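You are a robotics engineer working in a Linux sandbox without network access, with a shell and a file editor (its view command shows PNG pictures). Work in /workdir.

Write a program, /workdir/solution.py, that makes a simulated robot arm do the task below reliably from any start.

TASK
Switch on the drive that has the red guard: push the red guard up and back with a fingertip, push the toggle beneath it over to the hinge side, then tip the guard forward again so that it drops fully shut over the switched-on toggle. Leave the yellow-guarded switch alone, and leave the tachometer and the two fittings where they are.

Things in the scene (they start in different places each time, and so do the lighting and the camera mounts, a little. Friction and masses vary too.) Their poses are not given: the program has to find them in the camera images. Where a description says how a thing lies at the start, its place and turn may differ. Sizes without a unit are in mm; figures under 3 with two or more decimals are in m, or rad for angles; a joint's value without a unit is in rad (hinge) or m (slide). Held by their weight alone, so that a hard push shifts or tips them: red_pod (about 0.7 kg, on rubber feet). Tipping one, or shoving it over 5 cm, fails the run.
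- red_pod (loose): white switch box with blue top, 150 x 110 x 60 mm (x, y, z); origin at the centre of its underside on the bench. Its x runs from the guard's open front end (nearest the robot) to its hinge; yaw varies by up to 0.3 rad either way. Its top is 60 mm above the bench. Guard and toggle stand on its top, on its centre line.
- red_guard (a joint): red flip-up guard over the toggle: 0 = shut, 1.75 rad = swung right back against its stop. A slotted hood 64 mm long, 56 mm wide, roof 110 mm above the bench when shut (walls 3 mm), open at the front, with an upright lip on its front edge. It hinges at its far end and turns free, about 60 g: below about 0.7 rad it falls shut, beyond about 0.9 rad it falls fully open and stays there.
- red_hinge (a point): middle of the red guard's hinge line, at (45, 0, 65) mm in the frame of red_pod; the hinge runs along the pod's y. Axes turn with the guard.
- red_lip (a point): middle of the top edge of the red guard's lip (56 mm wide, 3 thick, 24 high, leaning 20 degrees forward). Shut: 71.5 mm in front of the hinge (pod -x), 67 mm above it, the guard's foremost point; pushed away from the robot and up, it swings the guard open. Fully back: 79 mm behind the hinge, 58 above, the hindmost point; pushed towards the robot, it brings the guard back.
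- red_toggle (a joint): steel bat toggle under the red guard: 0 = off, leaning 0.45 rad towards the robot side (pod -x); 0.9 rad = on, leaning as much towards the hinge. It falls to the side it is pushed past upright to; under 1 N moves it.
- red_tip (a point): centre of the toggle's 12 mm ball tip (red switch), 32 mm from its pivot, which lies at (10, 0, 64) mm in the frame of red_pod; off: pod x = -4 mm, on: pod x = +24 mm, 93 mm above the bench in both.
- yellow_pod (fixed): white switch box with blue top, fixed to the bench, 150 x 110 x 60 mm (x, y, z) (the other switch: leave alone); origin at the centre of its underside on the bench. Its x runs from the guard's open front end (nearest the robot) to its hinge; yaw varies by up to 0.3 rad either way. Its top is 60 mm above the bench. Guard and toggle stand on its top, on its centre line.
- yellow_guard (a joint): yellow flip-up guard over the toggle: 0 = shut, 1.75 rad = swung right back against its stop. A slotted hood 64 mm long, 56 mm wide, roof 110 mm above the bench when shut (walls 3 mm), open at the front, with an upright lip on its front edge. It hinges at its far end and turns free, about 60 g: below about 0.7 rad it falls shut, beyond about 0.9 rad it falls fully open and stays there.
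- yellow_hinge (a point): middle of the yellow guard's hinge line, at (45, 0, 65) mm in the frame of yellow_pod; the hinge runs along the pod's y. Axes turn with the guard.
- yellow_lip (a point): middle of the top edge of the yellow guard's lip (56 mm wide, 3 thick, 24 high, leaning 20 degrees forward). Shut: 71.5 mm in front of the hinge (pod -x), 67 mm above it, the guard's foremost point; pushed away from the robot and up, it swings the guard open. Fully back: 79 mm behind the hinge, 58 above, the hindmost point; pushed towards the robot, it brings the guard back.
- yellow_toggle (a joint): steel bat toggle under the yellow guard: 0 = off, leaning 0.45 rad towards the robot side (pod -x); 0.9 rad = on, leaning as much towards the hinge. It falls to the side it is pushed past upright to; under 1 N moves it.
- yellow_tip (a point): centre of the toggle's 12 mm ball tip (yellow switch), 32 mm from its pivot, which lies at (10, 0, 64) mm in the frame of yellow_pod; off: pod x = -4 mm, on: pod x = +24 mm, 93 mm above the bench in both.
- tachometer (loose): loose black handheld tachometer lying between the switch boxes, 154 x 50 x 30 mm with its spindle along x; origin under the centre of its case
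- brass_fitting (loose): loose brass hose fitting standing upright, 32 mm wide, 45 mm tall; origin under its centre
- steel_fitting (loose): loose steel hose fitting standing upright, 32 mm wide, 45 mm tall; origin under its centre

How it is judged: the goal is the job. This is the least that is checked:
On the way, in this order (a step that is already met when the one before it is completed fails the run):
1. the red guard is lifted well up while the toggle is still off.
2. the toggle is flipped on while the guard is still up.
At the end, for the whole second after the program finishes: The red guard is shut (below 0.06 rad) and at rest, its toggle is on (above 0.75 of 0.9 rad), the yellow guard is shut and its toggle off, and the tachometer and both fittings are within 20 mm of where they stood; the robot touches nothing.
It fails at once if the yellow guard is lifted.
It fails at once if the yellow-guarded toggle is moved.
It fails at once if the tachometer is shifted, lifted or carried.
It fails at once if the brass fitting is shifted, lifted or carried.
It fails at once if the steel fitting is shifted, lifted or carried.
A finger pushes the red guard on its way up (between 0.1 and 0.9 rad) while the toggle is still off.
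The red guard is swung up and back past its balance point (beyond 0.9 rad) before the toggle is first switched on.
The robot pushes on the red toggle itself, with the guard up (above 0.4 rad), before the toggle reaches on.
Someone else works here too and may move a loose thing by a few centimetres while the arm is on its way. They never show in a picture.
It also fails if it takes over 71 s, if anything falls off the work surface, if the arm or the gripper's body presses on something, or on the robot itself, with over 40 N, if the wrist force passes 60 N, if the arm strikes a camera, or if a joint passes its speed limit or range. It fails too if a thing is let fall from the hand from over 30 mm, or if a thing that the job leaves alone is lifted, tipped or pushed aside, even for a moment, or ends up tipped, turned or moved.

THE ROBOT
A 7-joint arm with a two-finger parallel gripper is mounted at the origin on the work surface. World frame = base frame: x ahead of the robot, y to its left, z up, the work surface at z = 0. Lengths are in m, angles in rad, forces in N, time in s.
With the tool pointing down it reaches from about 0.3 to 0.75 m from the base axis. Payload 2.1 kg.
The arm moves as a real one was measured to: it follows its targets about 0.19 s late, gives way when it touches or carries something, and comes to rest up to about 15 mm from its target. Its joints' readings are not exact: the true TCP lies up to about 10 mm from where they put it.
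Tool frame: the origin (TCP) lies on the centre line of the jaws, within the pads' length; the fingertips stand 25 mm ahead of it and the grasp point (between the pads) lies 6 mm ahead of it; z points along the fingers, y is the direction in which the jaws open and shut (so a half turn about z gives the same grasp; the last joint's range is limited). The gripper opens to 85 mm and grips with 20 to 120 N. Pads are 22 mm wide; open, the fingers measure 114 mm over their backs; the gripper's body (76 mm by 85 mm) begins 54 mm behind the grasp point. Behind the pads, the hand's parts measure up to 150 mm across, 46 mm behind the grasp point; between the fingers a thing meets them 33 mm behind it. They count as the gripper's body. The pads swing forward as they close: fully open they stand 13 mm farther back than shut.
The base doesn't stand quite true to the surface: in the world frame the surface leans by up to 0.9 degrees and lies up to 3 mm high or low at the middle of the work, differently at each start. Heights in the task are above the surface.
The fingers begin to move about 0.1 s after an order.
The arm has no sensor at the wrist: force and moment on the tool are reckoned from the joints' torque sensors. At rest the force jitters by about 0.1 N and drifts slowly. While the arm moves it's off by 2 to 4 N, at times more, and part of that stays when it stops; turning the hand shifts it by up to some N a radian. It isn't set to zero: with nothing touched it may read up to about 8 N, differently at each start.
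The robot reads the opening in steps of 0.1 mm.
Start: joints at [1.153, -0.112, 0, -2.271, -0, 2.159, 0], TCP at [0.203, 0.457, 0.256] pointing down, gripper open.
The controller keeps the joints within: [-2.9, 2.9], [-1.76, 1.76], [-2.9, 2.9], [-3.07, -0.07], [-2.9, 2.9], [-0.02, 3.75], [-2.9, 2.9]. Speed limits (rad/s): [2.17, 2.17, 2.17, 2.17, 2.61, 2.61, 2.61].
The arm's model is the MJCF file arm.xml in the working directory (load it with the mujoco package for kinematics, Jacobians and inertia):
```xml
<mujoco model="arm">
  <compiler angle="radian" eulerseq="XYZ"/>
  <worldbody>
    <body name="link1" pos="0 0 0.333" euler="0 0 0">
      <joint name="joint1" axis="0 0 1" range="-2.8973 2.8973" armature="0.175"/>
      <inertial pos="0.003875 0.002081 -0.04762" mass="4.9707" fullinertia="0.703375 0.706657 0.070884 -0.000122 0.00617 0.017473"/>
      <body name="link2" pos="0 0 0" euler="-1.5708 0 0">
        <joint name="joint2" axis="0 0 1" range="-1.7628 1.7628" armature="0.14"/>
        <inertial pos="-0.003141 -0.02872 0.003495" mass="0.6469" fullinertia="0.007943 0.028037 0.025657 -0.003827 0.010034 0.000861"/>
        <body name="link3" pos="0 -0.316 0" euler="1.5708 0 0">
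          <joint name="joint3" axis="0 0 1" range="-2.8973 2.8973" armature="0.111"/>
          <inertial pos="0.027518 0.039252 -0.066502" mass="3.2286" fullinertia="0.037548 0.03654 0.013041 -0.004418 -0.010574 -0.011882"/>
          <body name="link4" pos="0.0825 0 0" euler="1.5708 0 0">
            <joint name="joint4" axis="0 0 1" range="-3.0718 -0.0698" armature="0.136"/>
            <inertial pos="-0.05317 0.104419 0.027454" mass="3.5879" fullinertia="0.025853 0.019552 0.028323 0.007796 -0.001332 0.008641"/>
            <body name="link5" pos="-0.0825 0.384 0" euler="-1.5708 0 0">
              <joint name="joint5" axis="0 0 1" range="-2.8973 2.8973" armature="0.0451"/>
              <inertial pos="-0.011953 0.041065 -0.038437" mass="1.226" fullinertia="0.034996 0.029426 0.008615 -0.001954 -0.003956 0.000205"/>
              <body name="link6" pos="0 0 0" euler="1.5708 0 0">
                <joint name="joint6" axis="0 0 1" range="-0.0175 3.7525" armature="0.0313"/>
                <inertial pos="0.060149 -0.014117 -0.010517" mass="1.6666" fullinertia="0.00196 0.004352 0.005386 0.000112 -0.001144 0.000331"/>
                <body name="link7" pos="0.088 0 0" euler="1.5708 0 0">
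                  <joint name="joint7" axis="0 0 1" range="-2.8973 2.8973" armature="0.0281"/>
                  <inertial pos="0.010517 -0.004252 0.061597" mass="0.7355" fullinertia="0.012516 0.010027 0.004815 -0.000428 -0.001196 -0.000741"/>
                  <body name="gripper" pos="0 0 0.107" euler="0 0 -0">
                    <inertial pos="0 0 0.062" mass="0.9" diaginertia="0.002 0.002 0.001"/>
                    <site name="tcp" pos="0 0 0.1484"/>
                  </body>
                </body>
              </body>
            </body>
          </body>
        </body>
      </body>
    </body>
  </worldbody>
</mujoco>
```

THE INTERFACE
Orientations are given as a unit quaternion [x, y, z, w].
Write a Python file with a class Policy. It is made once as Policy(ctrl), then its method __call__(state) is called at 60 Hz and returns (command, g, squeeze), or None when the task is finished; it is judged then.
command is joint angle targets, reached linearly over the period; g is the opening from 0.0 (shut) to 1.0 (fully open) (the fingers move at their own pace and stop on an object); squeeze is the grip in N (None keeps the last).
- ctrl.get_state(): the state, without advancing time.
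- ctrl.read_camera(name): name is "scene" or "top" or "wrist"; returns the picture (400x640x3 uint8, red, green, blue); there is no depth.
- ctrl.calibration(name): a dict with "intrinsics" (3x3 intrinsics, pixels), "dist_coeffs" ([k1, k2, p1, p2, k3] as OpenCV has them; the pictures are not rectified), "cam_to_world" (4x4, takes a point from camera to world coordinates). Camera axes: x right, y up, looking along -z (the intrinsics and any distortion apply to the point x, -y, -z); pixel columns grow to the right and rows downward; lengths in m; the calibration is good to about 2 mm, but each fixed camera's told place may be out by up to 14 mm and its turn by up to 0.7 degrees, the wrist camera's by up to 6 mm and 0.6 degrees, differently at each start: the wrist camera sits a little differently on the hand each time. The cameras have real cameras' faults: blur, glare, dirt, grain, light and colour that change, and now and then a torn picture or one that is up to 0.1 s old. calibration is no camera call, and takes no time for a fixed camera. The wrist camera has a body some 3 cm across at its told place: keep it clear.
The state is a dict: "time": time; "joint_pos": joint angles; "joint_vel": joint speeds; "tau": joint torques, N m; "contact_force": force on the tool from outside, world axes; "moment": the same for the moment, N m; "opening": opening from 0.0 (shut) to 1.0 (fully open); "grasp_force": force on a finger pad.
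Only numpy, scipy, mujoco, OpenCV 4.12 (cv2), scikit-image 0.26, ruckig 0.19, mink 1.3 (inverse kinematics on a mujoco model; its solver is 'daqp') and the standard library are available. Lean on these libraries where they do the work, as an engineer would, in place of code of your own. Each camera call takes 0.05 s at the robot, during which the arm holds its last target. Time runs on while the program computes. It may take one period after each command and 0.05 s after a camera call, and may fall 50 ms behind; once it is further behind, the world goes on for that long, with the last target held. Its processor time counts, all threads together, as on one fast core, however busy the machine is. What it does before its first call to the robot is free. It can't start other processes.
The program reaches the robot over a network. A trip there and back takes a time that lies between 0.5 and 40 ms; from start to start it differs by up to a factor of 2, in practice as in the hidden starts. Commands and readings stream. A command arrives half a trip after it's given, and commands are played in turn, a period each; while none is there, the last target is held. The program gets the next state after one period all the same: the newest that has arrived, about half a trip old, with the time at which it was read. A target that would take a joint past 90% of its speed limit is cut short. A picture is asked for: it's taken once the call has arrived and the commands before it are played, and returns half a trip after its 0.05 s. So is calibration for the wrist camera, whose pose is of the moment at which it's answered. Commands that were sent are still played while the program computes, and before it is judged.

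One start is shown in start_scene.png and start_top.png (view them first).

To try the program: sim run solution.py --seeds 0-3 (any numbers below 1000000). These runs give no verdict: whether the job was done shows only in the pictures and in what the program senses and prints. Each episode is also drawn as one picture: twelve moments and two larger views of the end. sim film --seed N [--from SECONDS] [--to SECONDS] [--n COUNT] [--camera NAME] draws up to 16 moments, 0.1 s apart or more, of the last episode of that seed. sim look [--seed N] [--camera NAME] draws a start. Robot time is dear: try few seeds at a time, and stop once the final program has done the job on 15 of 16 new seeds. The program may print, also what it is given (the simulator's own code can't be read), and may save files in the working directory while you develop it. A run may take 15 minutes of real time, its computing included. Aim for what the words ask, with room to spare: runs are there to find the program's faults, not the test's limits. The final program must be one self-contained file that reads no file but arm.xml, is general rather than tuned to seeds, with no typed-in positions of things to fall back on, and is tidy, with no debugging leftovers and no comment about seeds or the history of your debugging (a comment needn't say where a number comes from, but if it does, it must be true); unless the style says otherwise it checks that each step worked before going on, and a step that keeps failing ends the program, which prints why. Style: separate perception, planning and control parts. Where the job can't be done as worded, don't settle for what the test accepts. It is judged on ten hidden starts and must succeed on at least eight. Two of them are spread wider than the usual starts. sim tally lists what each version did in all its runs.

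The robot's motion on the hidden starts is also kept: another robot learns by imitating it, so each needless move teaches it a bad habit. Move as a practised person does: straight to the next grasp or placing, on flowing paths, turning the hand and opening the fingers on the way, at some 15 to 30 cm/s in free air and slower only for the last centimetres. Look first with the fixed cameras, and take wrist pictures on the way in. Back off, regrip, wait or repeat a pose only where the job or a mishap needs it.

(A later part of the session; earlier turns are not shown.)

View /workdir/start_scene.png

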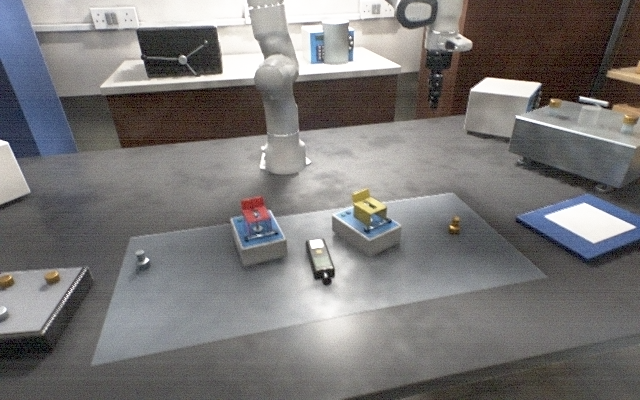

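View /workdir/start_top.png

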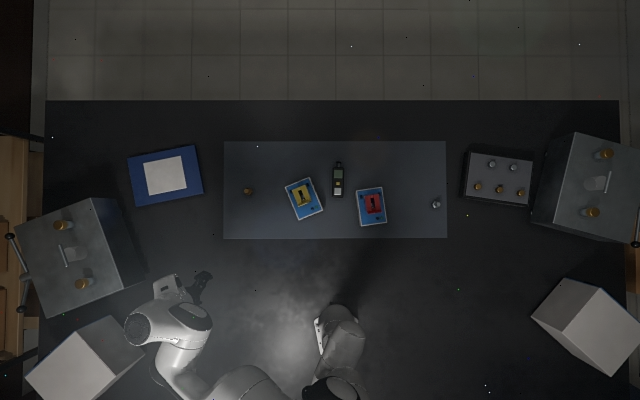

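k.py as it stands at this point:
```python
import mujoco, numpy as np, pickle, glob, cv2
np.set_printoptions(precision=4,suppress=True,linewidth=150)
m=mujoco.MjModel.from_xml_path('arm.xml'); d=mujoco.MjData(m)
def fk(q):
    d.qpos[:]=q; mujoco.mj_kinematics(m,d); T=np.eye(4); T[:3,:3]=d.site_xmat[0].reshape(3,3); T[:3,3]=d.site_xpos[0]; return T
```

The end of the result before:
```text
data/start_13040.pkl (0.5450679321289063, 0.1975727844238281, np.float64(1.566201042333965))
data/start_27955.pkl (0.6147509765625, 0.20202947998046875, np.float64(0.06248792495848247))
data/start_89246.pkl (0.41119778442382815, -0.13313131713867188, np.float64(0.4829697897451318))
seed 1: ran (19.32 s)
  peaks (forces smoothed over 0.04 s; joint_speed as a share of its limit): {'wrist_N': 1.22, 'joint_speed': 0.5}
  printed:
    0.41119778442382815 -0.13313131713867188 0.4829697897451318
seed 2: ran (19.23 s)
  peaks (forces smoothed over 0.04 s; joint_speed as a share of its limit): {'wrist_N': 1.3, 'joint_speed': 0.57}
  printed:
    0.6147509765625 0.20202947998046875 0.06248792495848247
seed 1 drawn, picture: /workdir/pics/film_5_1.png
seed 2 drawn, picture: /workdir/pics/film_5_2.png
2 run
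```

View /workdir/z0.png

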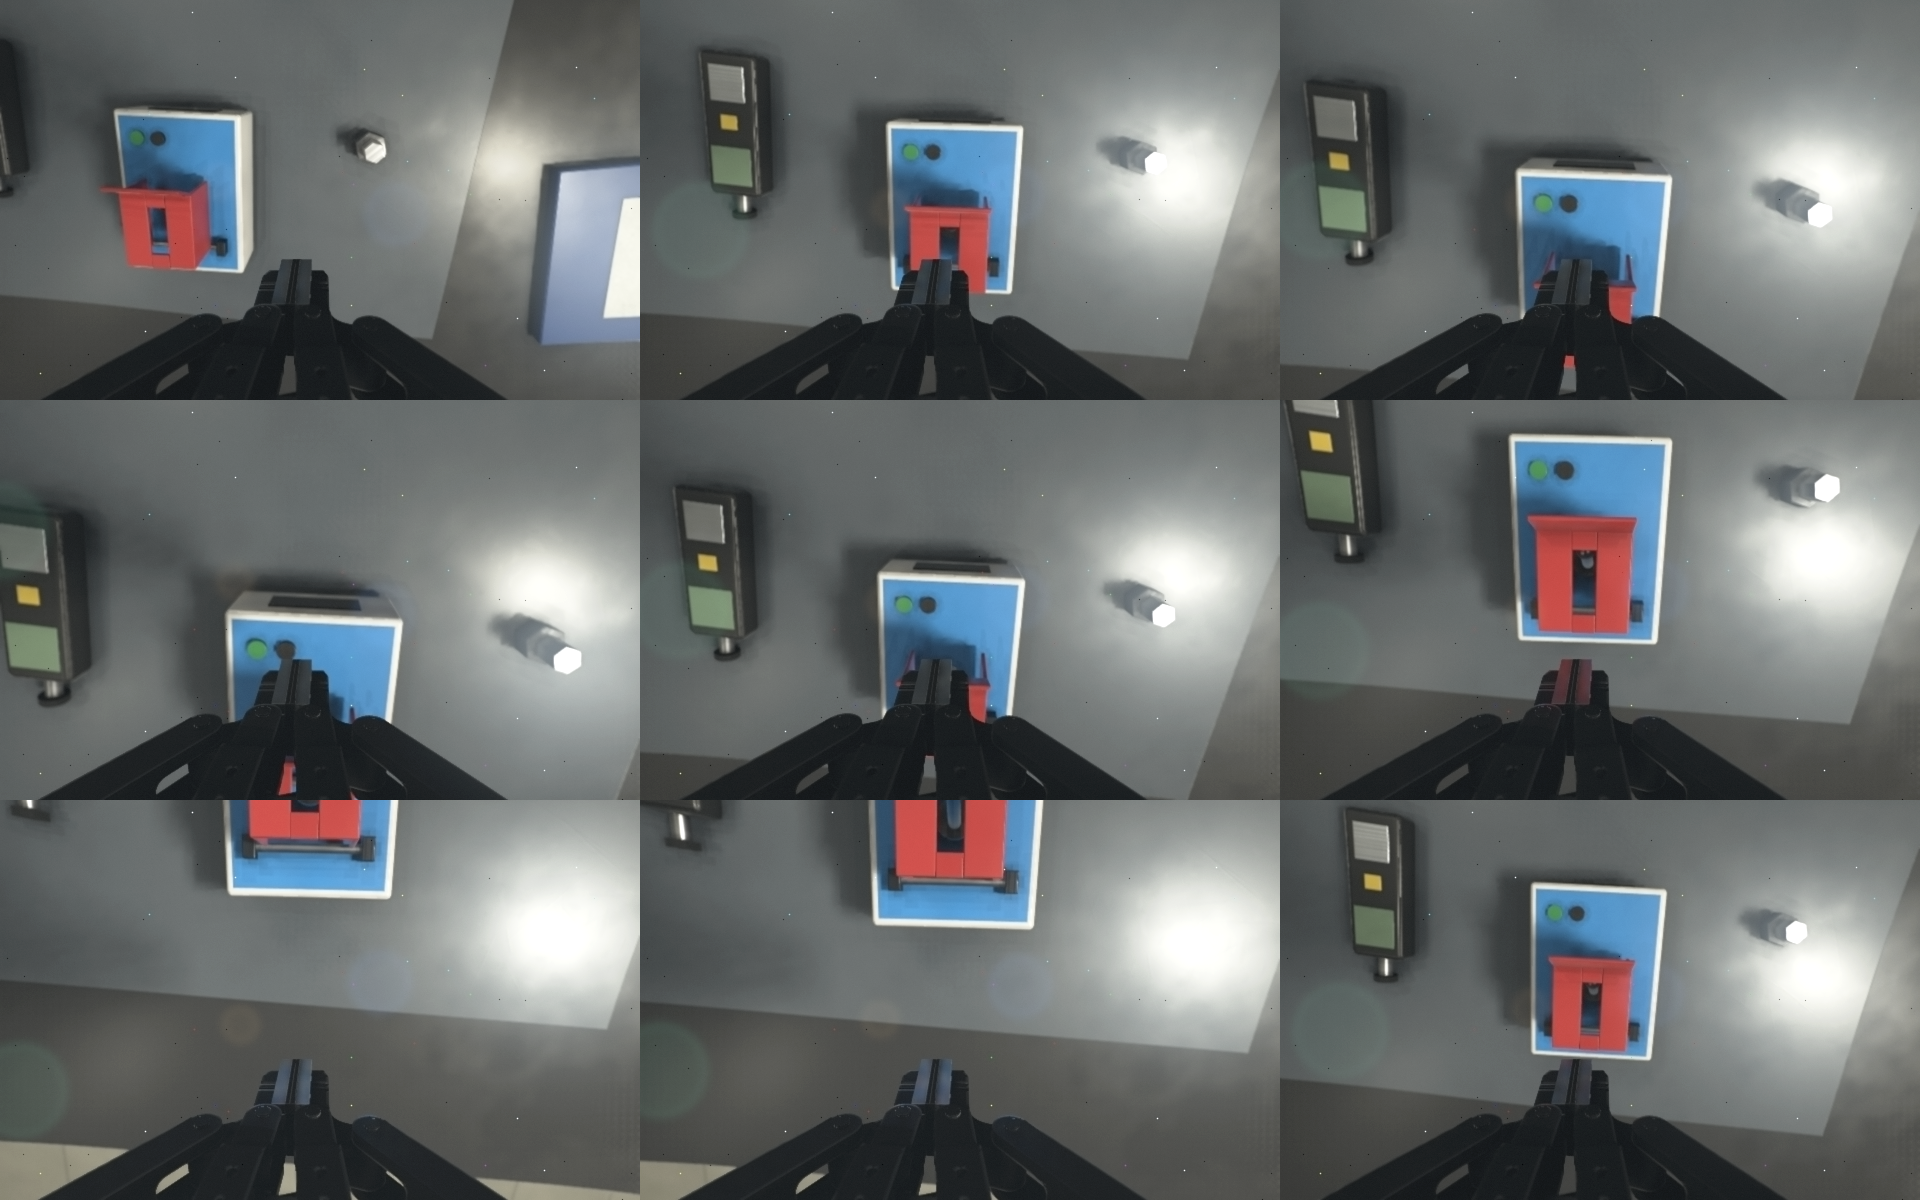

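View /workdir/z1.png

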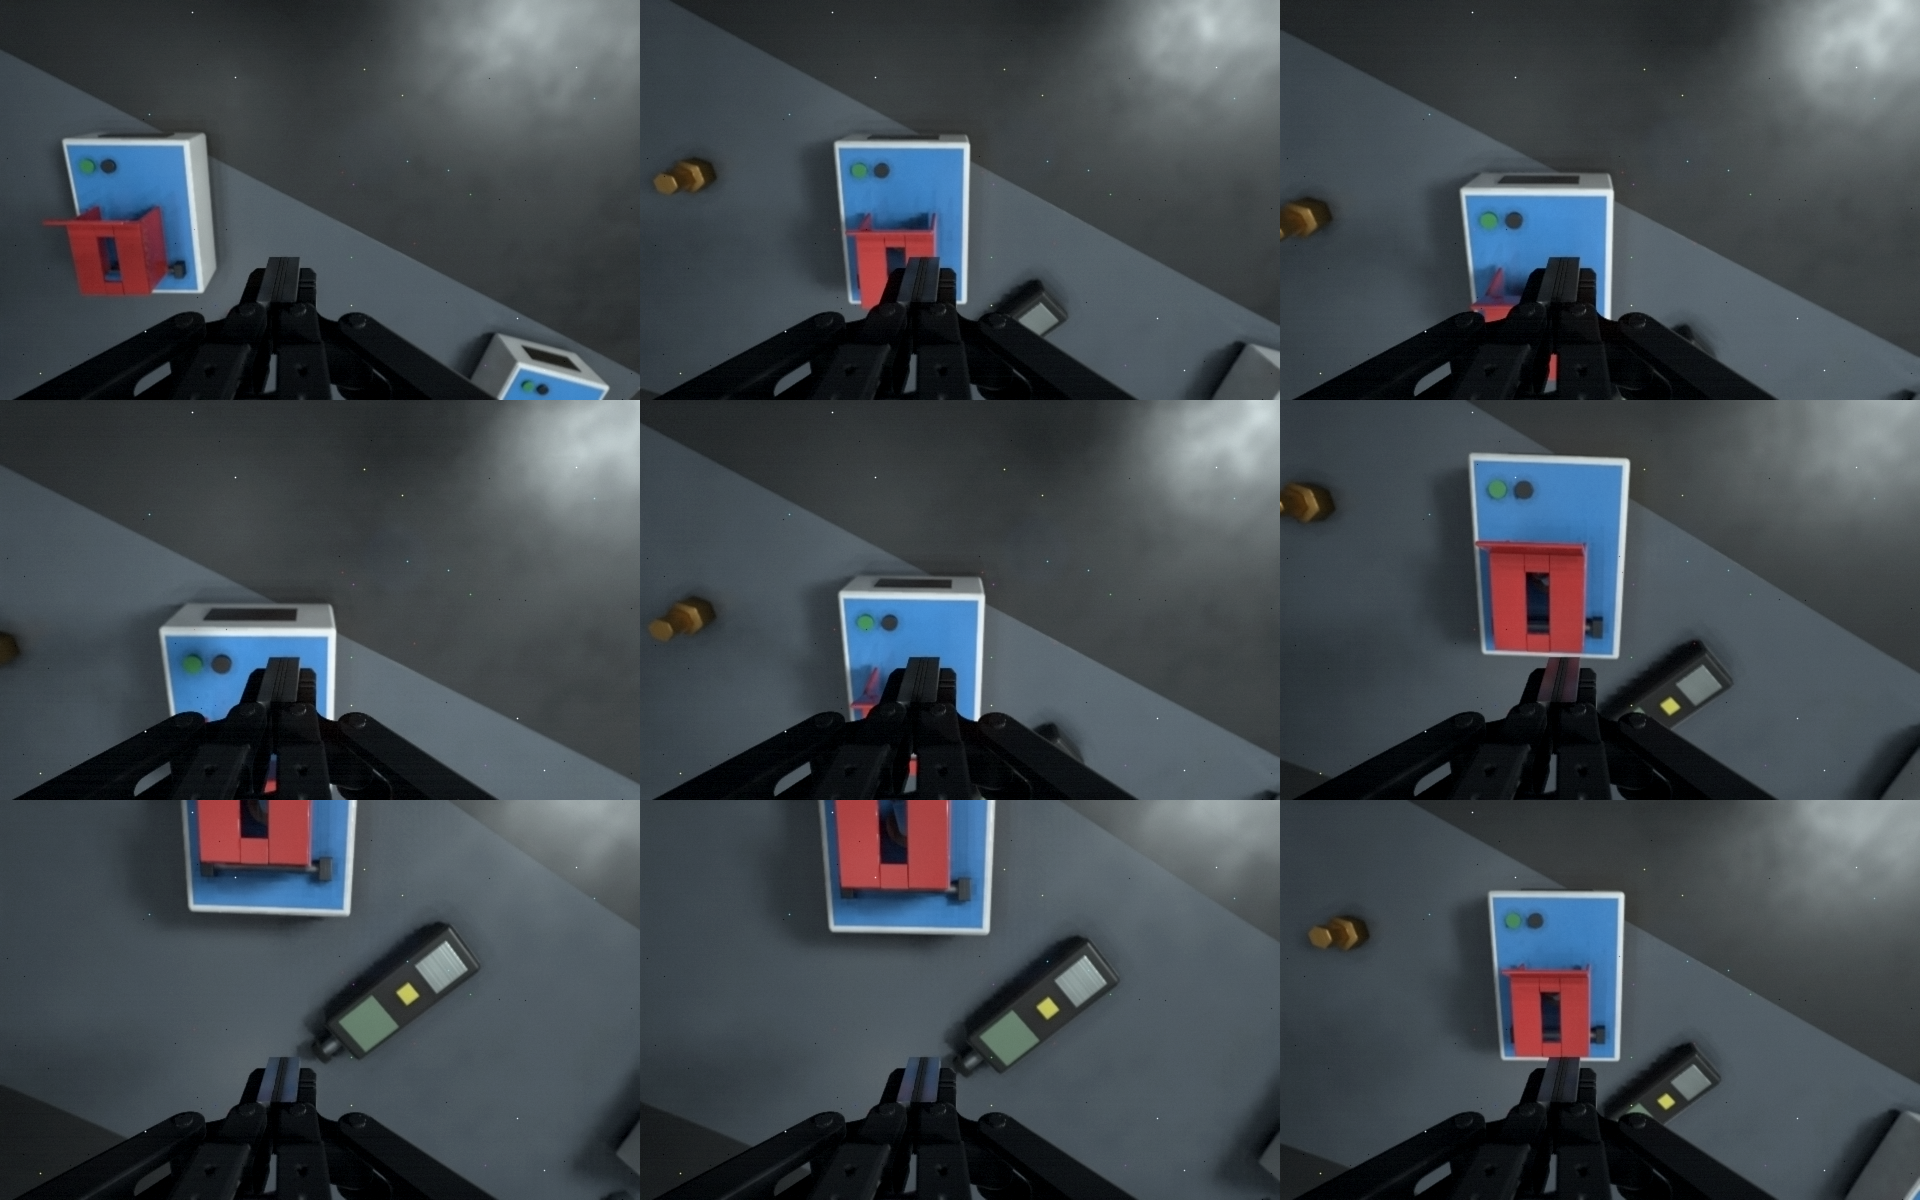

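```bash
cd /workdir; python -c "import matplotlib; print(matplotlib.__version__)"; cat > dyn.py <<'E'
from k import *
for f in sorted(glob.glob('data/fly*')):
    D=pickle.load(open(f,'rb')); L=D['log']
    t=np.array([s['time'] for s,_ in L]); q=np.array([s['joint_pos'] for s,_ in L]); v=np.array([s['joint_vel'] for s,_ in L]); c=np.array([c for _,c in L])
    from scipy.ndimage import gaussian_filter1d as g
    vs=g(v,1.5,axis=0); a=np.gradient(vs,axis=0)*60
    for j in range(7):
        k=abs(vs[:,j])>.01
        if k.sum()<10: print(j,'still', (c-q)[:,j].min(),(c-q)[:,j].max()); continue
        A=np.c_[vs[:,j],np.sign(vs[:,j]),a[:,j],np.ones(len(t))]; w=np.linalg.lstsq(A[k],(c-q)[k,j],rcond=None)[0]
        print(j,w,np.std((A@w-(c-q)[:,j])[k]).round(4))
    for i in range(0,len(t),15):
        print(round(t[i],2),fk(c[i])[:3,3],((fk(q[i])-fk(c[i]))[:3,3]*1e3).round(1),((c-q)[i]*1e3).round(1),L[i][0]['contact_force'].round(1),round(L[i][0]['opening'],2))
E
python dyn.py
```

View /workdir/pics/film_5_1.png

```text
0 [ 0.2005  0.0043  0.0218 -0.0027] 0.0035
1 [ 0.2551  0.0232  0.0329 -0.0004] 0.0104
2 [ 0.3138 -0.0036  0.0105  0.0061] 0.0022
3 [ 0.2731  0.0286  0.0282 -0.0055] 0.016
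4 still -3.29373478484805e-05 1.4602510245489913e-05
5 [ 0.2174  0.0303  0.0168 -0.0042] 0.0069
6 [0.2149 0.0157 0.0185 0.0046] 0.0043
0.0 [0.2033 0.4573 0.2572] [ 0.  0. -0.] [-0.7  1.3  0.7  2.  -0.  -2.7  0. ] [-0.2 -0.7 -5.3] 1.0
0.42 [0.2062 0.4562 0.2572] [-2.7  1.   0. ] [-6.7  2.   1.1  2.7  0.  -2.8  2.3] [-0.2 -0.8 -5.3] 0.79
0.68 [0.2229 0.4501 0.2571] [-15.4   5.3   0.1] [-35.8   6.8   3.6   7.8  -0.   -3.1  15.6] [-0.2  0.4 -5.8] 0.35
0.92 [0.2588 0.4369 0.2569] [-31.7   9.4   0.6] [-70.2  23.2   6.3  25.3  -0.   -4.9  38.5] [-1.5 -1.3 -6.1] 0.0
1.18 [0.3123 0.4173 0.2566] [-46.6  12.1   3.3] [-97.4  56.3   9.2  58.3  -0.  -10.4  58.7] [-1.7 -1.9 -4.5] 0.0
1.42 [0.3769 0.3935 0.2562] [-55.8  14.1   4.5] [-107.8   89.2   11.4   98.6   -0.   -23.9   78.3] [ 0.2 -2.3 -6.8] 0.0
1.68 [0.4434 0.3691 0.2558] [-56.7  14.4   4.7] [-99.4 114.   12.4 138.   -0.  -48.7  93.2] [-2.4 -2.  -5.5] 0.0
1.92 [0.5023 0.3475 0.2554] [-50.2  11.4   4.4] [-78.5 122.   12.7 159.7   0.  -67.6  96. ] [-0.9 -1.  -5. ] 0.0
2.17 [0.5458 0.3315 0.2552] [-37.6   6.    4. ] [-53.2 108.3  12.7 149.2  -0.  -68.5  83. ] [-0.8 -3.1 -4.8] 0.0
2.42 [0.5699 0.3226 0.255 ] [-21.    0.7   2.7] [-29.8  75.4  12.7 108.9  -0.  -58.3  58.2] [-1.2 -2.2 -5. ] 0.0
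2.68 [0.5771 0.32   0.255 ] [-5.7 -2.7  1.3] [-13.2  37.9  12.7  58.1   0.  -42.9  32.5] [-1.6 -2.6 -5.1] 0.0
2.92 [0.5773 0.3199 0.255 ] [ 0.7 -2.6  0.8] [ -8.5  18.7  12.7  31.1   0.  -34.2  19.3] [-1.2 -1.7 -5.6] 0.0
3.18 [0.5773 0.3199 0.255 ] [ 1.3 -2.3  1.1] [ -8.5  16.9  12.7  27.4  -0.  -32.2  17. ] [-0.9 -2.6 -5.6] 0.0
3.42 [0.5773 0.3199 0.255 ] [ 1.3 -2.2  1.2] [ -8.5  16.9  12.7  27.2  -0.  -32.   16.8] [-0.6 -2.8 -5.5] 0.0
3.76 [0.5777 0.313  0.2538] [0.9 4.7 2.4] [-18.    8.3  12.7  11.3  -0.  -24.7   7.2] [-0.7 -2.7 -5.4] 0.0
4.01 [0.5804 0.2712 0.2469] [ 1.6 39.   8.5] [-64.9 -37.6  12.7 -73.   -0.   15.5 -51.8] [-0.4 -0.7 -4.4] 0.0
4.26 [0.5836 0.2197 0.2383] [ 5.6 46.   5.6] [ -76.1  -68.5   12.7 -116.3    0.    54.3  -76.4] [ 0.3 -1.3 -5.2] 0.0
4.51 [0.5848 0.2003 0.235 ] [ 9.3 12.2  0.9] [-26.2 -46.   12.7 -71.6  -0.   38.5 -31.8] [-1.6 -1.2 -4.9] 0.0
4.76 [0.5848 0.2002 0.235 ] [ 6.6 -2.4 -0.2] [ -5.2 -25.2  12.2 -38.8  -0.   26.7 -10. ] [ 0.1 -1.7 -4.8] 0.0
5.01 [0.5848 0.2002 0.235 ] [ 4.8 -0.1  0.3] [ -5.2 -21.2   7.9 -34.2  -0.   25.4 -10. ] [ 0.8 -2.2 -5. ] 0.0
5.34 [0.5848 0.2002 0.235 ] [ 4.7 -0.1  0.2] [ -5.2 -21.2   7.8 -33.7  -0.   24.9 -10. ] [ 0.7 -2.3 -4.6] 0.0
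5.59 [0.5794 0.1998 0.2269] [10.   0.2  8. ] [ -2.9 -27.8   7.8 -64.2  -0.   48.4  -7.7] [ 0.5 -2.  -4.4] 0.0
5.84 [0.5631 0.1988 0.2024] [21.5  0.7 21.2] [   4.4  -39.1    6.  -116.7   -0.    86.6   -0.4] [-0.6 -2.7 -2.7] 0.0
6.09 [0.5549 0.1983 0.1901] [14.9  0.1  7.2] [  5.  -36.6   3.2 -76.   -0.   51.4   3.4] [-0.7 -0.6 -5.6] 0.0
6.34 [0.5549 0.1983 0.19  ] [ 6.2 -1.  -3.2] [  1.9 -28.5   3.1 -36.   -0.   23.4   3.4] [ 1.1 -3.2 -5.8] 0.0
6.59 [0.5549 0.1983 0.19  ] [ 5.8 -1.1 -0.3] [  1.9 -21.2   3.1 -32.5  -0.   23.2   3.4] [-0.7 -3.  -6.1] 0.0
6.92 [0.5549 0.1983 0.19  ] [ 5.4 -1.3 -0.2] [  1.9 -20.1   3.1 -31.3  -0.   23.2   3.4] [-0.3 -2.7 -6.1] 0.0
7.18 [0.5522 0.1981 0.1828] [ 8.  -1.1  6.8] [  3.2 -17.    3.1 -46.9   0.   42.1   4.7] [-0.5 -2.5 -5.6] 0.0
7.42 [0.544  0.1976 0.161 ] [12.7 -1.4 20.3] [  6.3  -4.9   3.1 -68.8  -0.   72.7   8.6] [-0.5 -1.7 -4.7] 0.0
7.68 [0.5399 0.1973 0.1501] [ 6.3 -2.5 12.1] [  4.6   1.8   3.1 -35.7  -0.   45.9  10.6] [-1.  -2.8 -6.4] 0.0
7.92 [0.5399 0.1973 0.15  ] [ 1.4 -3.3  3.4] [  3.   -0.5   3.1 -13.9  -0.   24.3  10.7] [-1.1 -2.2 -6.2] 0.0
8.18 [0.5399 0.1973 0.15  ] [ 1.6 -3.2  3.4] [  3.   -0.5   3.1 -13.8   0.   23.4  10.7] [-0.9 -2.2 -5.6] 0.0
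8.51 [0.5399 0.1973 0.15  ] [ 1.6 -3.3  3.5] [  3.   -0.5   3.1 -13.8  -0.   23.3  10.7] [-0.9 -2.2 -5.6] 0.0
8.76 [0.5408 0.1974 0.1599] [ 0.7 -3.3 -6.5] [  2.6 -14.5   3.1  -4.5  -0.    0.   10.2] [-0.9 -2.2 -5.6] 0.0
9.01 [0.5435 0.1976 0.1899] [  1.2  -2.3 -30.1] [  1.2 -45.4   3.1  23.5  -0.  -70.9   8.9] [-1.4 -2.2 -6.8] 0.0
9.26 [0.5449 0.1977 0.2049] [  5.   -0.5 -16.4] [  0.6 -26.2   3.1  13.8  -0.  -55.2   8.2] [-0.8 -2.8 -7.3] 0.0
9.51 [0.5449 0.1977 0.205 ] [ 5.9 -0.2 -0.3] [  0.6  -2.7   3.1   2.8  -0.  -27.6   8.2] [-2.  -3.1 -4.9] 0.0
9.76 [0.5449 0.1977 0.205 ] [ 5.6 -0.3 -0.3] [  0.6  -2.5   3.1   2.8  -0.  -26.3   8.2] [-2.  -2.8 -4.9] 0.0
10.09 [0.5449 0.1977 0.205 ] [ 5.6 -0.3 -0.3] [  0.6  -2.5   3.1   2.8  -0.  -26.2   8.2] [-1.9 -2.9 -5.2] 0.0
10.34 [0.5513 0.1981 0.205 ] [-0.9 -0.7 -0.3] [ -2.5  14.7   3.1  26.7  -0.  -33.    5.1] [-2.  -2.9 -5.1] 0.0
10.59 [0.5795 0.1998 0.205 ] [-25.4  -1.4   2. ] [-14.9  84.7   3.1 121.1   0.  -59.7  -7.7] [-2.9 -3.4 -5.7] 0.0
10.84 [0.6172 0.2022 0.205 ] [-38.2  -2.    6.5] [-19.5 131.2   3.1 183.   -0.  -78.6 -22.9] [-2.7 -4.  -5.5] 0.0
11.09 [0.6411 0.2037 0.205 ] [-26.2  -2.2   6. ] [-12.  101.3   3.1 145.7  -0.  -69.7 -21.1] [-0.7 -2.3 -4.6] 0.0
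11.34 [0.6447 0.2039 0.205 ] [-6.  -0.7  2.3] [ -4.7  36.7   3.1  56.7  -0.  -42.7 -14.8] [-1.3 -3.1 -4.5] 0.0
11.59 [0.6447 0.2039 0.205 ] [-0.3  0.7  0.7] [ -4.1  16.3   3.1  28.8  -0.  -34.  -14.1] [-2.4 -2.9 -5.3] 0.0
11.84 [0.6447 0.2039 0.205 ] [0.1 0.8 1.5] [ -4.1  15.9   3.1  26.2  -0.  -31.9 -14.1] [-1.8 -3.1 -5. ] 0.0
12.18 [0.6456 0.204  0.2049] [-0.9  0.8  1.7] [ -4.5  19.    3.1  30.5  -0.  -33.3 -14.4] [-1.6 -3.2 -5. ] 0.0
12.42 [0.6705 0.2055 0.2026] [-24.   -0.5   4.6] [-12.7  95.8   3.1 145.4  -0.  -70.7 -22.2] [-2.3 -3.4 -5.3] 0.0
12.68 [0.7196 0.2086 0.1982] [-50.3  -2.8  11.5] [ -19.2  214.9    3.1  330.2   -0.  -134.3  -28.2] [-3.6 -3.4 -4.2] 0.0
12.92 [0.7516 0.2106 0.1953] [-38.   -4.1  12.5] [ -11.2  222.     3.1  353.6    0.  -143.9  -21.4] [-1.7 -3.6 -4.7] 0.0
13.18 [0.7545 0.2108 0.195 ] [-9.6 -2.3  4. ] [ -2.9  82.4   3.1 136.5   0.  -62.3 -14. ] [-1.9 -2.9 -4.4] 0.0
13.42 [0.7545 0.2108 0.195 ] [-1.  -0.2 -0.3] [ -2.5  30.5   3.1  57.5  -0.  -39.5 -13.6] [-2.4 -3.5 -5.1] 0.0
13.68 [0.7545 0.2108 0.195 ] [0.4 0.2 2.2] [ -2.5  25.8   3.1  43.5   0.  -33.1 -13.6] [-1.4 -2.3 -5.5] 0.0
14.01 [0.7543 0.2108 0.195 ] [0.8 0.3 2.4] [ -2.4  23.9   3.1  39.6  -0.  -31.3 -13.5] [-1.3 -2.4 -6.4] 0.0
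14.26 [0.752  0.2106 0.195 ] [3.  0.4 2.3] [ -1.8   6.9   3.1   9.9  -0.  -18.4 -12.9] [-1.  -2.3 -6.3] 0.0
14.51 [0.747  0.2103 0.195 ] [8.1 0.7 2.2] [ -0.4 -27.3   3.1 -50.2  -0.    7.6 -11.6] [-1.  -2.2 -6.2] 0.0
14.76 [0.7409 0.2099 0.195 ] [11.   0.2 -0.9] [  1.2 -58.6   3.1 -99.1  -0.   35.   -9.9] [-0.1 -1.3 -6.6] 0.0
15.01 [0.7362 0.2096 0.195 ] [10.2 -0.9 -1. ] [  2.3 -57.2   3.1 -97.3  -0.   40.9  -8.6] [-0.8 -1.2 -5.8] 0.0
15.26 [0.7346 0.2095 0.195 ] [ 7.1 -1.2  0. ] [  1.6 -39.3   3.1 -69.   -0.   32.1  -8.1] [-1.2 -1.4 -5.8] 0.0
15.51 [0.7345 0.2095 0.195 ] [ 4.4 -1.6  0.2] [  1.1 -27.1   3.1 -48.6  -0.   26.   -8.1] [-0.8 -0.5 -4.5] 0.0
15.76 [0.7345 0.2095 0.195 ] [ 3.8 -1.7  0.1] [  1.1 -24.4   3.1 -43.7  -0.   24.6  -8.1] [-0.9 -0.6 -4.6] 0.0
16.01 [0.7345 0.2095 0.195 ] [ 3.7 -1.8 -0. ] [  1.1 -24.1   3.1 -43.   -0.   24.3  -8.1] [-1.1 -0.4 -4.3] 0.0
16.34 [0.7276 0.2091 0.1979] [10.6 -1.4 -2.9] [  3.  -59.9   3.1 -97.3  -0.   42.7  -6.2] [-1.1 -0.5 -4.3] 0.0
16.59 [0.6858 0.2065 0.2153] [ 46.9   1.6 -18.5] [  13.2 -206.5    3.1 -299.4   -0.    91.6    6.5] [-0.3 -0.7 -5.3] 0.0
16.84 [0.6343 0.2033 0.2368] [ 65.7   5.8 -21.9] [  17.2 -242.5    3.1 -328.7   -0.    83.1   24.1] [-0.6 -2.4 -6.3] 0.0
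17.09 [0.6149 0.202  0.2449] [34.6  4.9 -3.2] [   6.1 -117.2    3.1 -170.3   -0.    57.6   21.4] [-1.5 -1.3 -5.4] 0.0
17.34 [0.6148 0.202  0.245 ] [8.  0.1 5.1] [  0.6 -25.9   3.1 -53.7  -0.   36.2  16.8] [-1.6 -1.6 -5.1] 0.0
17.59 [0.6148 0.202  0.245 ] [ 4.2 -1.1  1.2] [  0.6 -18.5   3.1 -32.9  -0.   25.4  16.7] [-0.4 -2.2 -6.3] 0.0
0 [ 0.2076  0.0087  0.02   -0.0047] 0.0053
1 [ 0.2498  0.0191  0.0341 -0.0056] 0.0101
2 [-0.4444  0.0076  0.0401  0.0095] 0.0055
3 [ 0.2577  0.0133  0.0294 -0.0035] 0.0104
4 still -3.201263259649162e-05 1.8604870613045625e-05
5 [ 0.1621  0.0237  0.0164 -0.0007] 0.0089
6 [0.188  0.0193 0.02   0.0007] 0.0027
0.0 [0.2034 0.4573 0.2572] [-0.  0.  0.] [-0.7  1.3  0.7  2.  -0.  -2.7  0. ] [-0.  -4.7 -1.5] 1.0
0.43 [0.2043 0.4535 0.2572] [-0.8  3.7  0. ] [-5.5 -7.7  1.1 -8.2 -0.  -1.5  0.3] [-0.2 -4.4 -1.7] 0.79
0.68 [0.2099 0.4313 0.2571] [-3.5 24.2  0. ] [-30.8 -59.    3.4 -64.6  -0.    3.8   0.4] [ 0.2 -3.4 -1.6] 0.35
0.93 [0.222  0.3835 0.2569] [-5.8 51.1 -1.8] [ -68.4 -133.8    5.5 -135.1   -0.     7.1   -7. ] [-1.2 -0.9 -1.6] 0.0
1.18 [0.2399 0.3122 0.2566] [-7.2 73.2 -1.8] [-120.2 -190.3    8.8 -172.4   -0.    -7.1  -39.3] [-0.2 -1.6 -1. ] 0.0
1.43 [0.2616 0.2262 0.2562] [-6.2 85.7 -1.2] [-183.8 -208.3   14.3 -161.2   -0.   -39.   -84.9] [-0.4 -1.9 -2. ] 0.0
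1.68 [0.284  0.1375 0.2558] [-5.6 83.9  0.3] [-235.8 -162.    20.4 -111.     0.   -41.5 -129.8] [-0.6 -3.9 -2.4] 0.0
1.93 [0.3037 0.0591 0.2554] [-4.8 71.4  1.7] [-233.2  -65.    21.8  -44.3   -0.   -21.2 -138.4] [ 0.5 -3.7 -1.4] 0.0
2.18 [0.3183 0.0012 0.2552] [-3.5 50.5  2.3] [-171.7    9.6   21.7    2.3   -0.    -3.3 -101.7] [-2.  -4.5 -2.8] 0.0
2.43 [ 0.3264 -0.031   0.255 ] [-7.3 26.8  1.8] [-94.4  44.3  21.7  24.8  -0.   11.3 -54.6] [-2.2 -3.5 -1.6] 0.0
2.68 [ 0.3288 -0.0405  0.255 ] [-6.9  9.   1.9] [-36.4  35.1  18.8  17.8  -0.   15.  -23.5] [-2.1 -4.2 -2.2] 0.0
2.93 [ 0.3289 -0.0408  0.255 ] [-4.2  2.7  1.3] [-16.4  17.1  15.4   6.9  -0.   12.8 -15.1] [-3.1 -3.1 -2.4] 0.0
3.18 [ 0.3289 -0.0408  0.255 ] [-3.8  3.   1.1] [-16.3  14.   13.6   5.2  -0.   12.7 -15.1] [-3.  -2.8 -2. ] 0.0
3.43 [ 0.3289 -0.0408  0.255 ] [-3.8  3.   1.1] [-16.3  14.   13.5   5.2  -0.   12.7 -15.1] [-3.1 -2.9 -2. ] 0.0
3.78 [ 0.3321 -0.0469  0.2538] [-7.   9.2  2.2] [-33.3  30.9  13.5  13.3  -0.   21.6 -32.1] [-3.1 -2.7 -2.1] 0.0
4.03 [ 0.3516 -0.084   0.2469] [-21.4  37.3   8.8] [-102.8  121.9   13.5   62.9   -0.    53.  -100.8] [-4.4 -2.3 -1.9] 0.0
4.28 [ 0.3755 -0.1297  0.2383] [-27.1  44.2  13.6] [-101.5  170.    13.5  102.3   -0.    47.  -100.8] [-2.  -3.1 -1.1] 0.0
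4.53 [ 0.3846 -0.1469  0.235 ] [-14.7  17.4   8.5] [-39.   88.   13.5  56.3  -0.   18.1 -40.8] [-1.3 -5.  -2.9] 0.0
4.78 [ 0.3846 -0.1471  0.235 ] [-4.3  2.7  1.3] [-13.8  15.3  13.5   9.3  -0.   10.  -14.8] [-2.1 -3.5 -0.8] 0.0
5.03 [ 0.3846 -0.1471  0.235 ] [-2.6  2.8  0.9] [-13.8   8.5  11.5   3.9  -0.   10.  -14.6] [-1.9 -4.3 -0.4] 0.0
5.37 [ 0.3846 -0.1471  0.235 ] [-2.5  2.8  0.9] [-13.8   8.5  11.3   3.7  -0.   10.  -14.6] [-2.  -4.  -0.1] 0.0
5.62 [ 0.3798 -0.1496  0.2269] [2.3 5.3 9. ] [-23.8   9.7  11.3 -18.1  -0.   33.1 -24.5] [-2.1 -4.1 -0.1] 0.0
5.87 [ 0.3654 -0.1572  0.2024] [14.3  9.3 27.1] [-44.4  13.9  11.3 -66.7  -0.   83.7 -44.1] [-1.5 -4.7  0.1] 0.0
6.12 [ 0.3581 -0.161   0.1901] [ 8.   4.8 14.2] [-28.6   6.8  11.3 -37.9  -0.   51.  -29.4] [-1.7 -4.4 -2. ] 0.0
6.37 [ 0.3581 -0.161   0.19  ] [0.9 2.1 3.3] [-15.2  -0.2  11.3 -13.   -0.   23.9 -16.2] [-3.6 -3.7 -1.9] 0.0
6.62 [ 0.3581 -0.161   0.19  ] [1.1 2.  3.3] [-15.2  -0.2  11.3 -13.   -0.   22.9 -16. ] [-3.  -3.5 -1.7] 0.0
6.96 [ 0.3581 -0.161   0.19  ] [1.1 2.  3.3] [-15.2  -0.2  11.3 -13.   -0.   22.8 -15.9] [-2.9 -3.3 -1.7] 0.0
7.21 [ 0.3557 -0.1622  0.1828] [ 3.6  3.3 10.6] [-20.7   9.8  11.3 -25.6  -0.   45.1 -21.3] [-3.1 -3.6 -1.5] 0.0
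7.46 [ 0.3484 -0.166   0.161 ] [ 8.8  5.6 25. ] [-31.9  38.   11.3 -43.4  -0.   83.9 -31.7] [-3.4 -3.9 -0.7] 0.0
7.71 [ 0.3448 -0.1679  0.1501] [ 4.6  3.9 14. ] [-23.5  26.   11.3 -21.6  -0.   50.7 -23.7] [-0.4 -4.1 -0.8] 0.0
7.96 [ 0.3448 -0.168   0.15  ] [1.1 2.4 3.7] [-16.4   4.2  11.3 -10.8  -0.   24.4 -16.7] [-0.3 -5.4 -0.4] 0.0
8.21 [ 0.3448 -0.168   0.15  ] [1.3 2.4 3.5] [-16.4   3.6  11.3 -10.8  -0.   23.5 -16.5] [-0.2 -5.1  0.2] 0.0
8.55 [ 0.3448 -0.168   0.15  ] [1.3 2.4 3.5] [-16.4   3.6  11.3 -10.8  -0.   23.4 -16.5] [-0.2 -5.1  0.3] 0.0
8.8 [ 0.3456 -0.1675  0.1599] [ 0.5  1.9 -6.4] [-14.5 -20.1  11.3  -1.3  -0.   -9.8 -14.6] [-0.3 -5.1  0.2] 0.0
9.05 [ 0.348  -0.1663  0.1899] [  1.2  -0.7 -30.6] [  -8.8  -74.5   11.    26.6    0.  -102.4   -9. ] [-0.5 -4.6 -2.8] 0.0
9.3 [ 0.3492 -0.1656  0.2049] [  4.5  -2.6 -17.8] [ -6.  -49.2   8.5  10.8  -0.  -66.2  -6.1] [-1.7 -2.6 -2.1] 0.0
9.55 [ 0.3492 -0.1656  0.205 ] [ 5.5 -2.7 -1.8] [ -6.  -12.1   7.5  -0.8  -0.  -28.8  -6.1] [-1.2 -4.2 -1.6] 0.0
9.8 [ 0.3492 -0.1656  0.205 ] [ 5.4 -2.6 -1.3] [ -6.  -10.6   7.5  -0.8  -0.  -27.4  -6.1] [-1.3 -4.2 -1.5] 0.0
10.14 [ 0.3492 -0.1656  0.205 ] [ 5.4 -2.6 -1.3] [ -6.  -10.6   7.4  -0.8  -0.  -27.4  -6.1] [-1.3 -4.2 -1.6] 0.0
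10.39 [ 0.3549 -0.1626  0.205 ] [-0.3 -5.5 -1.3] [  7.2   2.3   7.3  10.7  -0.  -25.8   7.1] [-1.3 -4.3 -1.6] 0.0
10.64 [ 0.3799 -0.1495  0.205 ] [-21.8 -14.8  -0.1] [ 51.7  59.    4.3  59.9  -0.  -21.1  59.5] [-2.1 -5.1 -1.9] 0.0
10.89 [ 0.4134 -0.132   0.205 ] [-32.3 -16.9   4.2] [ 61.9 102.2   2.   94.4   0.  -19.8  74.6] [-0.7 -4.4 -1.4] 0.0
11.14 [ 0.4346 -0.1208  0.205 ] [-21.3  -9.6   4.9] [ 34.5  78.    0.2  73.3  -0.  -22.2  48.1] [-1.6 -4.9 -3. ] 0.0
11.39 [ 0.4378 -0.1192  0.205 ] [-4.  -2.1  2.2] [  6.8  26.4   0.1  27.5  -0.  -22.7  20.7] [-0.3 -4.7 -1.3] 0.0
11.64 [ 0.4378 -0.1192  0.205 ] [-0.  -1.9  0.5] [  3.9  10.5   0.1  14.7  -0.  -22.7  17.1] [-0.9 -5.2 -1.3] 0.0
11.89 [ 0.4378 -0.1192  0.205 ] [ 0.1 -1.9  0.6] [  3.9  10.4   0.1  14.4  -0.  -22.7  17.1] [-1.  -5.5 -1.6] 0.0
12.23 [ 0.4386 -0.1188  0.2049] [-0.7 -2.4  0.7] [  5.3  12.6   0.1  16.4  -0.  -22.6  18.5] [-1.1 -5.5 -1.5] 0.0
12.48 [ 0.4607 -0.1072  0.2026] [-21.  -13.1   3.6] [ 38.3  67.5   0.1  69.4  -0.  -22.2  50.4] [-2.2 -5.5 -0.8] 0.0
12.73 [ 0.5043 -0.0843  0.1982] [-42.2 -22.    9.6] [ 60.4 135.1   0.2 138.6  -0.  -30.7  72.4] [-3.4 -4.8  0.2] 0.0
12.98 [ 0.5326 -0.0695  0.1953] [-28.  -12.8   9.5] [ 32.4 104.4  -0.5 113.2  -0.  -42.7  45.9] [-0.3 -6.1 -1.3] 0.0
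13.23 [ 0.5352 -0.0681  0.195 ] [-3.2 -1.2  2.2] [  3.5  26.7  -0.6  35.8  -0.  -36.6  17.7] [-2.2 -4.  -0.9] 0.0
13.48 [ 0.5352 -0.0681  0.195 ] [ 1.3 -1.  -0. ] [  2.2   9.   -0.6  18.1  -0.  -32.4  15.6] [-1.5 -3.9 -0.1] 0.0
13.73 [ 0.5352 -0.0681  0.195 ] [ 1.5 -1.1  0.4] [  2.2   9.   -0.6  16.9  -0.  -31.2  15.6] [-1.5 -3.9 -0.5] 0.0
14.08 [ 0.535  -0.0682  0.195 ] [ 1.7 -1.   0.4] [  2.    8.7  -0.6  16.4  -0.  -31.   15.4] [-1.3 -3.7 -0.6] 0.0
14.32 [ 0.533  -0.0692  0.195 ] [3.6 0.1 0.4] [ -0.4   3.6  -0.6   9.7  -0.  -29.3  13. ] [-1.4 -3.6 -0.6] 0.0
14.58 [ 0.5285 -0.0716  0.195 ] [7.8 2.4 0.3] [ -5.9  -7.7  -0.5  -5.   -0.  -24.6   7.5] [-1.4 -3.5 -0.8] 0.0
14.82 [ 0.5231 -0.0745  0.195 ] [12.5  3.5  0.1] [-11.2 -21.2   1.4 -22.5  -0.  -18.7   0.8] [-0.9 -3.2 -0.5] 0.0
15.08 [ 0.519  -0.0766  0.195 ] [13.9  2.6 -1.9] [-10.3 -30.9   1.8 -30.4  -0.  -15.8  -4.3] [-0.9 -3.9 -1.1] 0.0
15.32 [ 0.5175 -0.0774  0.195 ] [11.9  1.5 -2.5] [ -7.9 -28.3   1.8 -26.   -0.  -14.8  -6.2] [-1.2 -4.4 -2.1] 0.0
15.58 [ 0.5175 -0.0774  0.195 ] [10.3  1.2 -1.8] [ -6.9 -23.1   1.8 -21.   -0.  -14.7  -6.3] [-0.9 -4.8 -2.1] 0.0
15.82 [ 0.5175 -0.0774  0.195 ] [10.   1.2 -1.8] [ -6.9 -22.4   1.8 -20.2  -0.  -14.7  -6.3] [-1.2 -4.7 -2.3] 0.0
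16.08 [ 0.5175 -0.0774  0.195 ] [10.   1.3 -1.8] [ -6.9 -22.3   1.8 -20.2  -0.  -14.7  -6.3] [-1.4 -4.8 -2.3] 0.0
16.42 [ 0.5113 -0.0806  0.1979] [16.1  4.5 -4.7] [-14.8 -42.1   1.8 -36.7  -0.  -17.9 -14.2] [-1.3 -4.8 -2.2] 0.0
16.67 [ 0.4742 -0.1001  0.2153] [ 45.8  18.7 -19.7] [ -54.5 -140.6    1.8 -110.1   -0.   -41.5  -60.2] [-1.9 -3.3 -1.4] 0.0
16.92 [ 0.4285 -0.124   0.2368] [ 56.3  18.3 -23.9] [ -71.2 -181.4    4.3 -129.5   -0.   -53.6  -78.2] [-0.8 -4.5 -2.4] 0.0
17.17 [ 0.4113 -0.1331  0.2449] [29.   1.9 -7.1] [-30.  -89.9   7.1 -68.7  -0.  -25.9 -37.3] [-1.7 -3.   0.1] 0.0
17.42 [ 0.4112 -0.1331  0.245 ] [10.4 -2.1  1.8] [ -9.2 -20.2   7.1 -20.7  -0.  -14.7 -15.1] [-0.6 -4.2 -2.1] 0.0
17.67 [ 0.4112 -0.1331  0.245 ] [ 8.  -1.3  0.4] [ -9.2 -16.3   7.1 -13.8  -0.  -14.7 -14.7] [-0.8 -4.3 -1.8] 0.0
Traceback (most recent call last):
  File "<string>", line 1, in <module>
    import matplotlib; print(matplotlib.__version__)
    ^^^^^^^^^^^^^^^^^
ModuleNotFoundError: No module named 'matplotlib'
```

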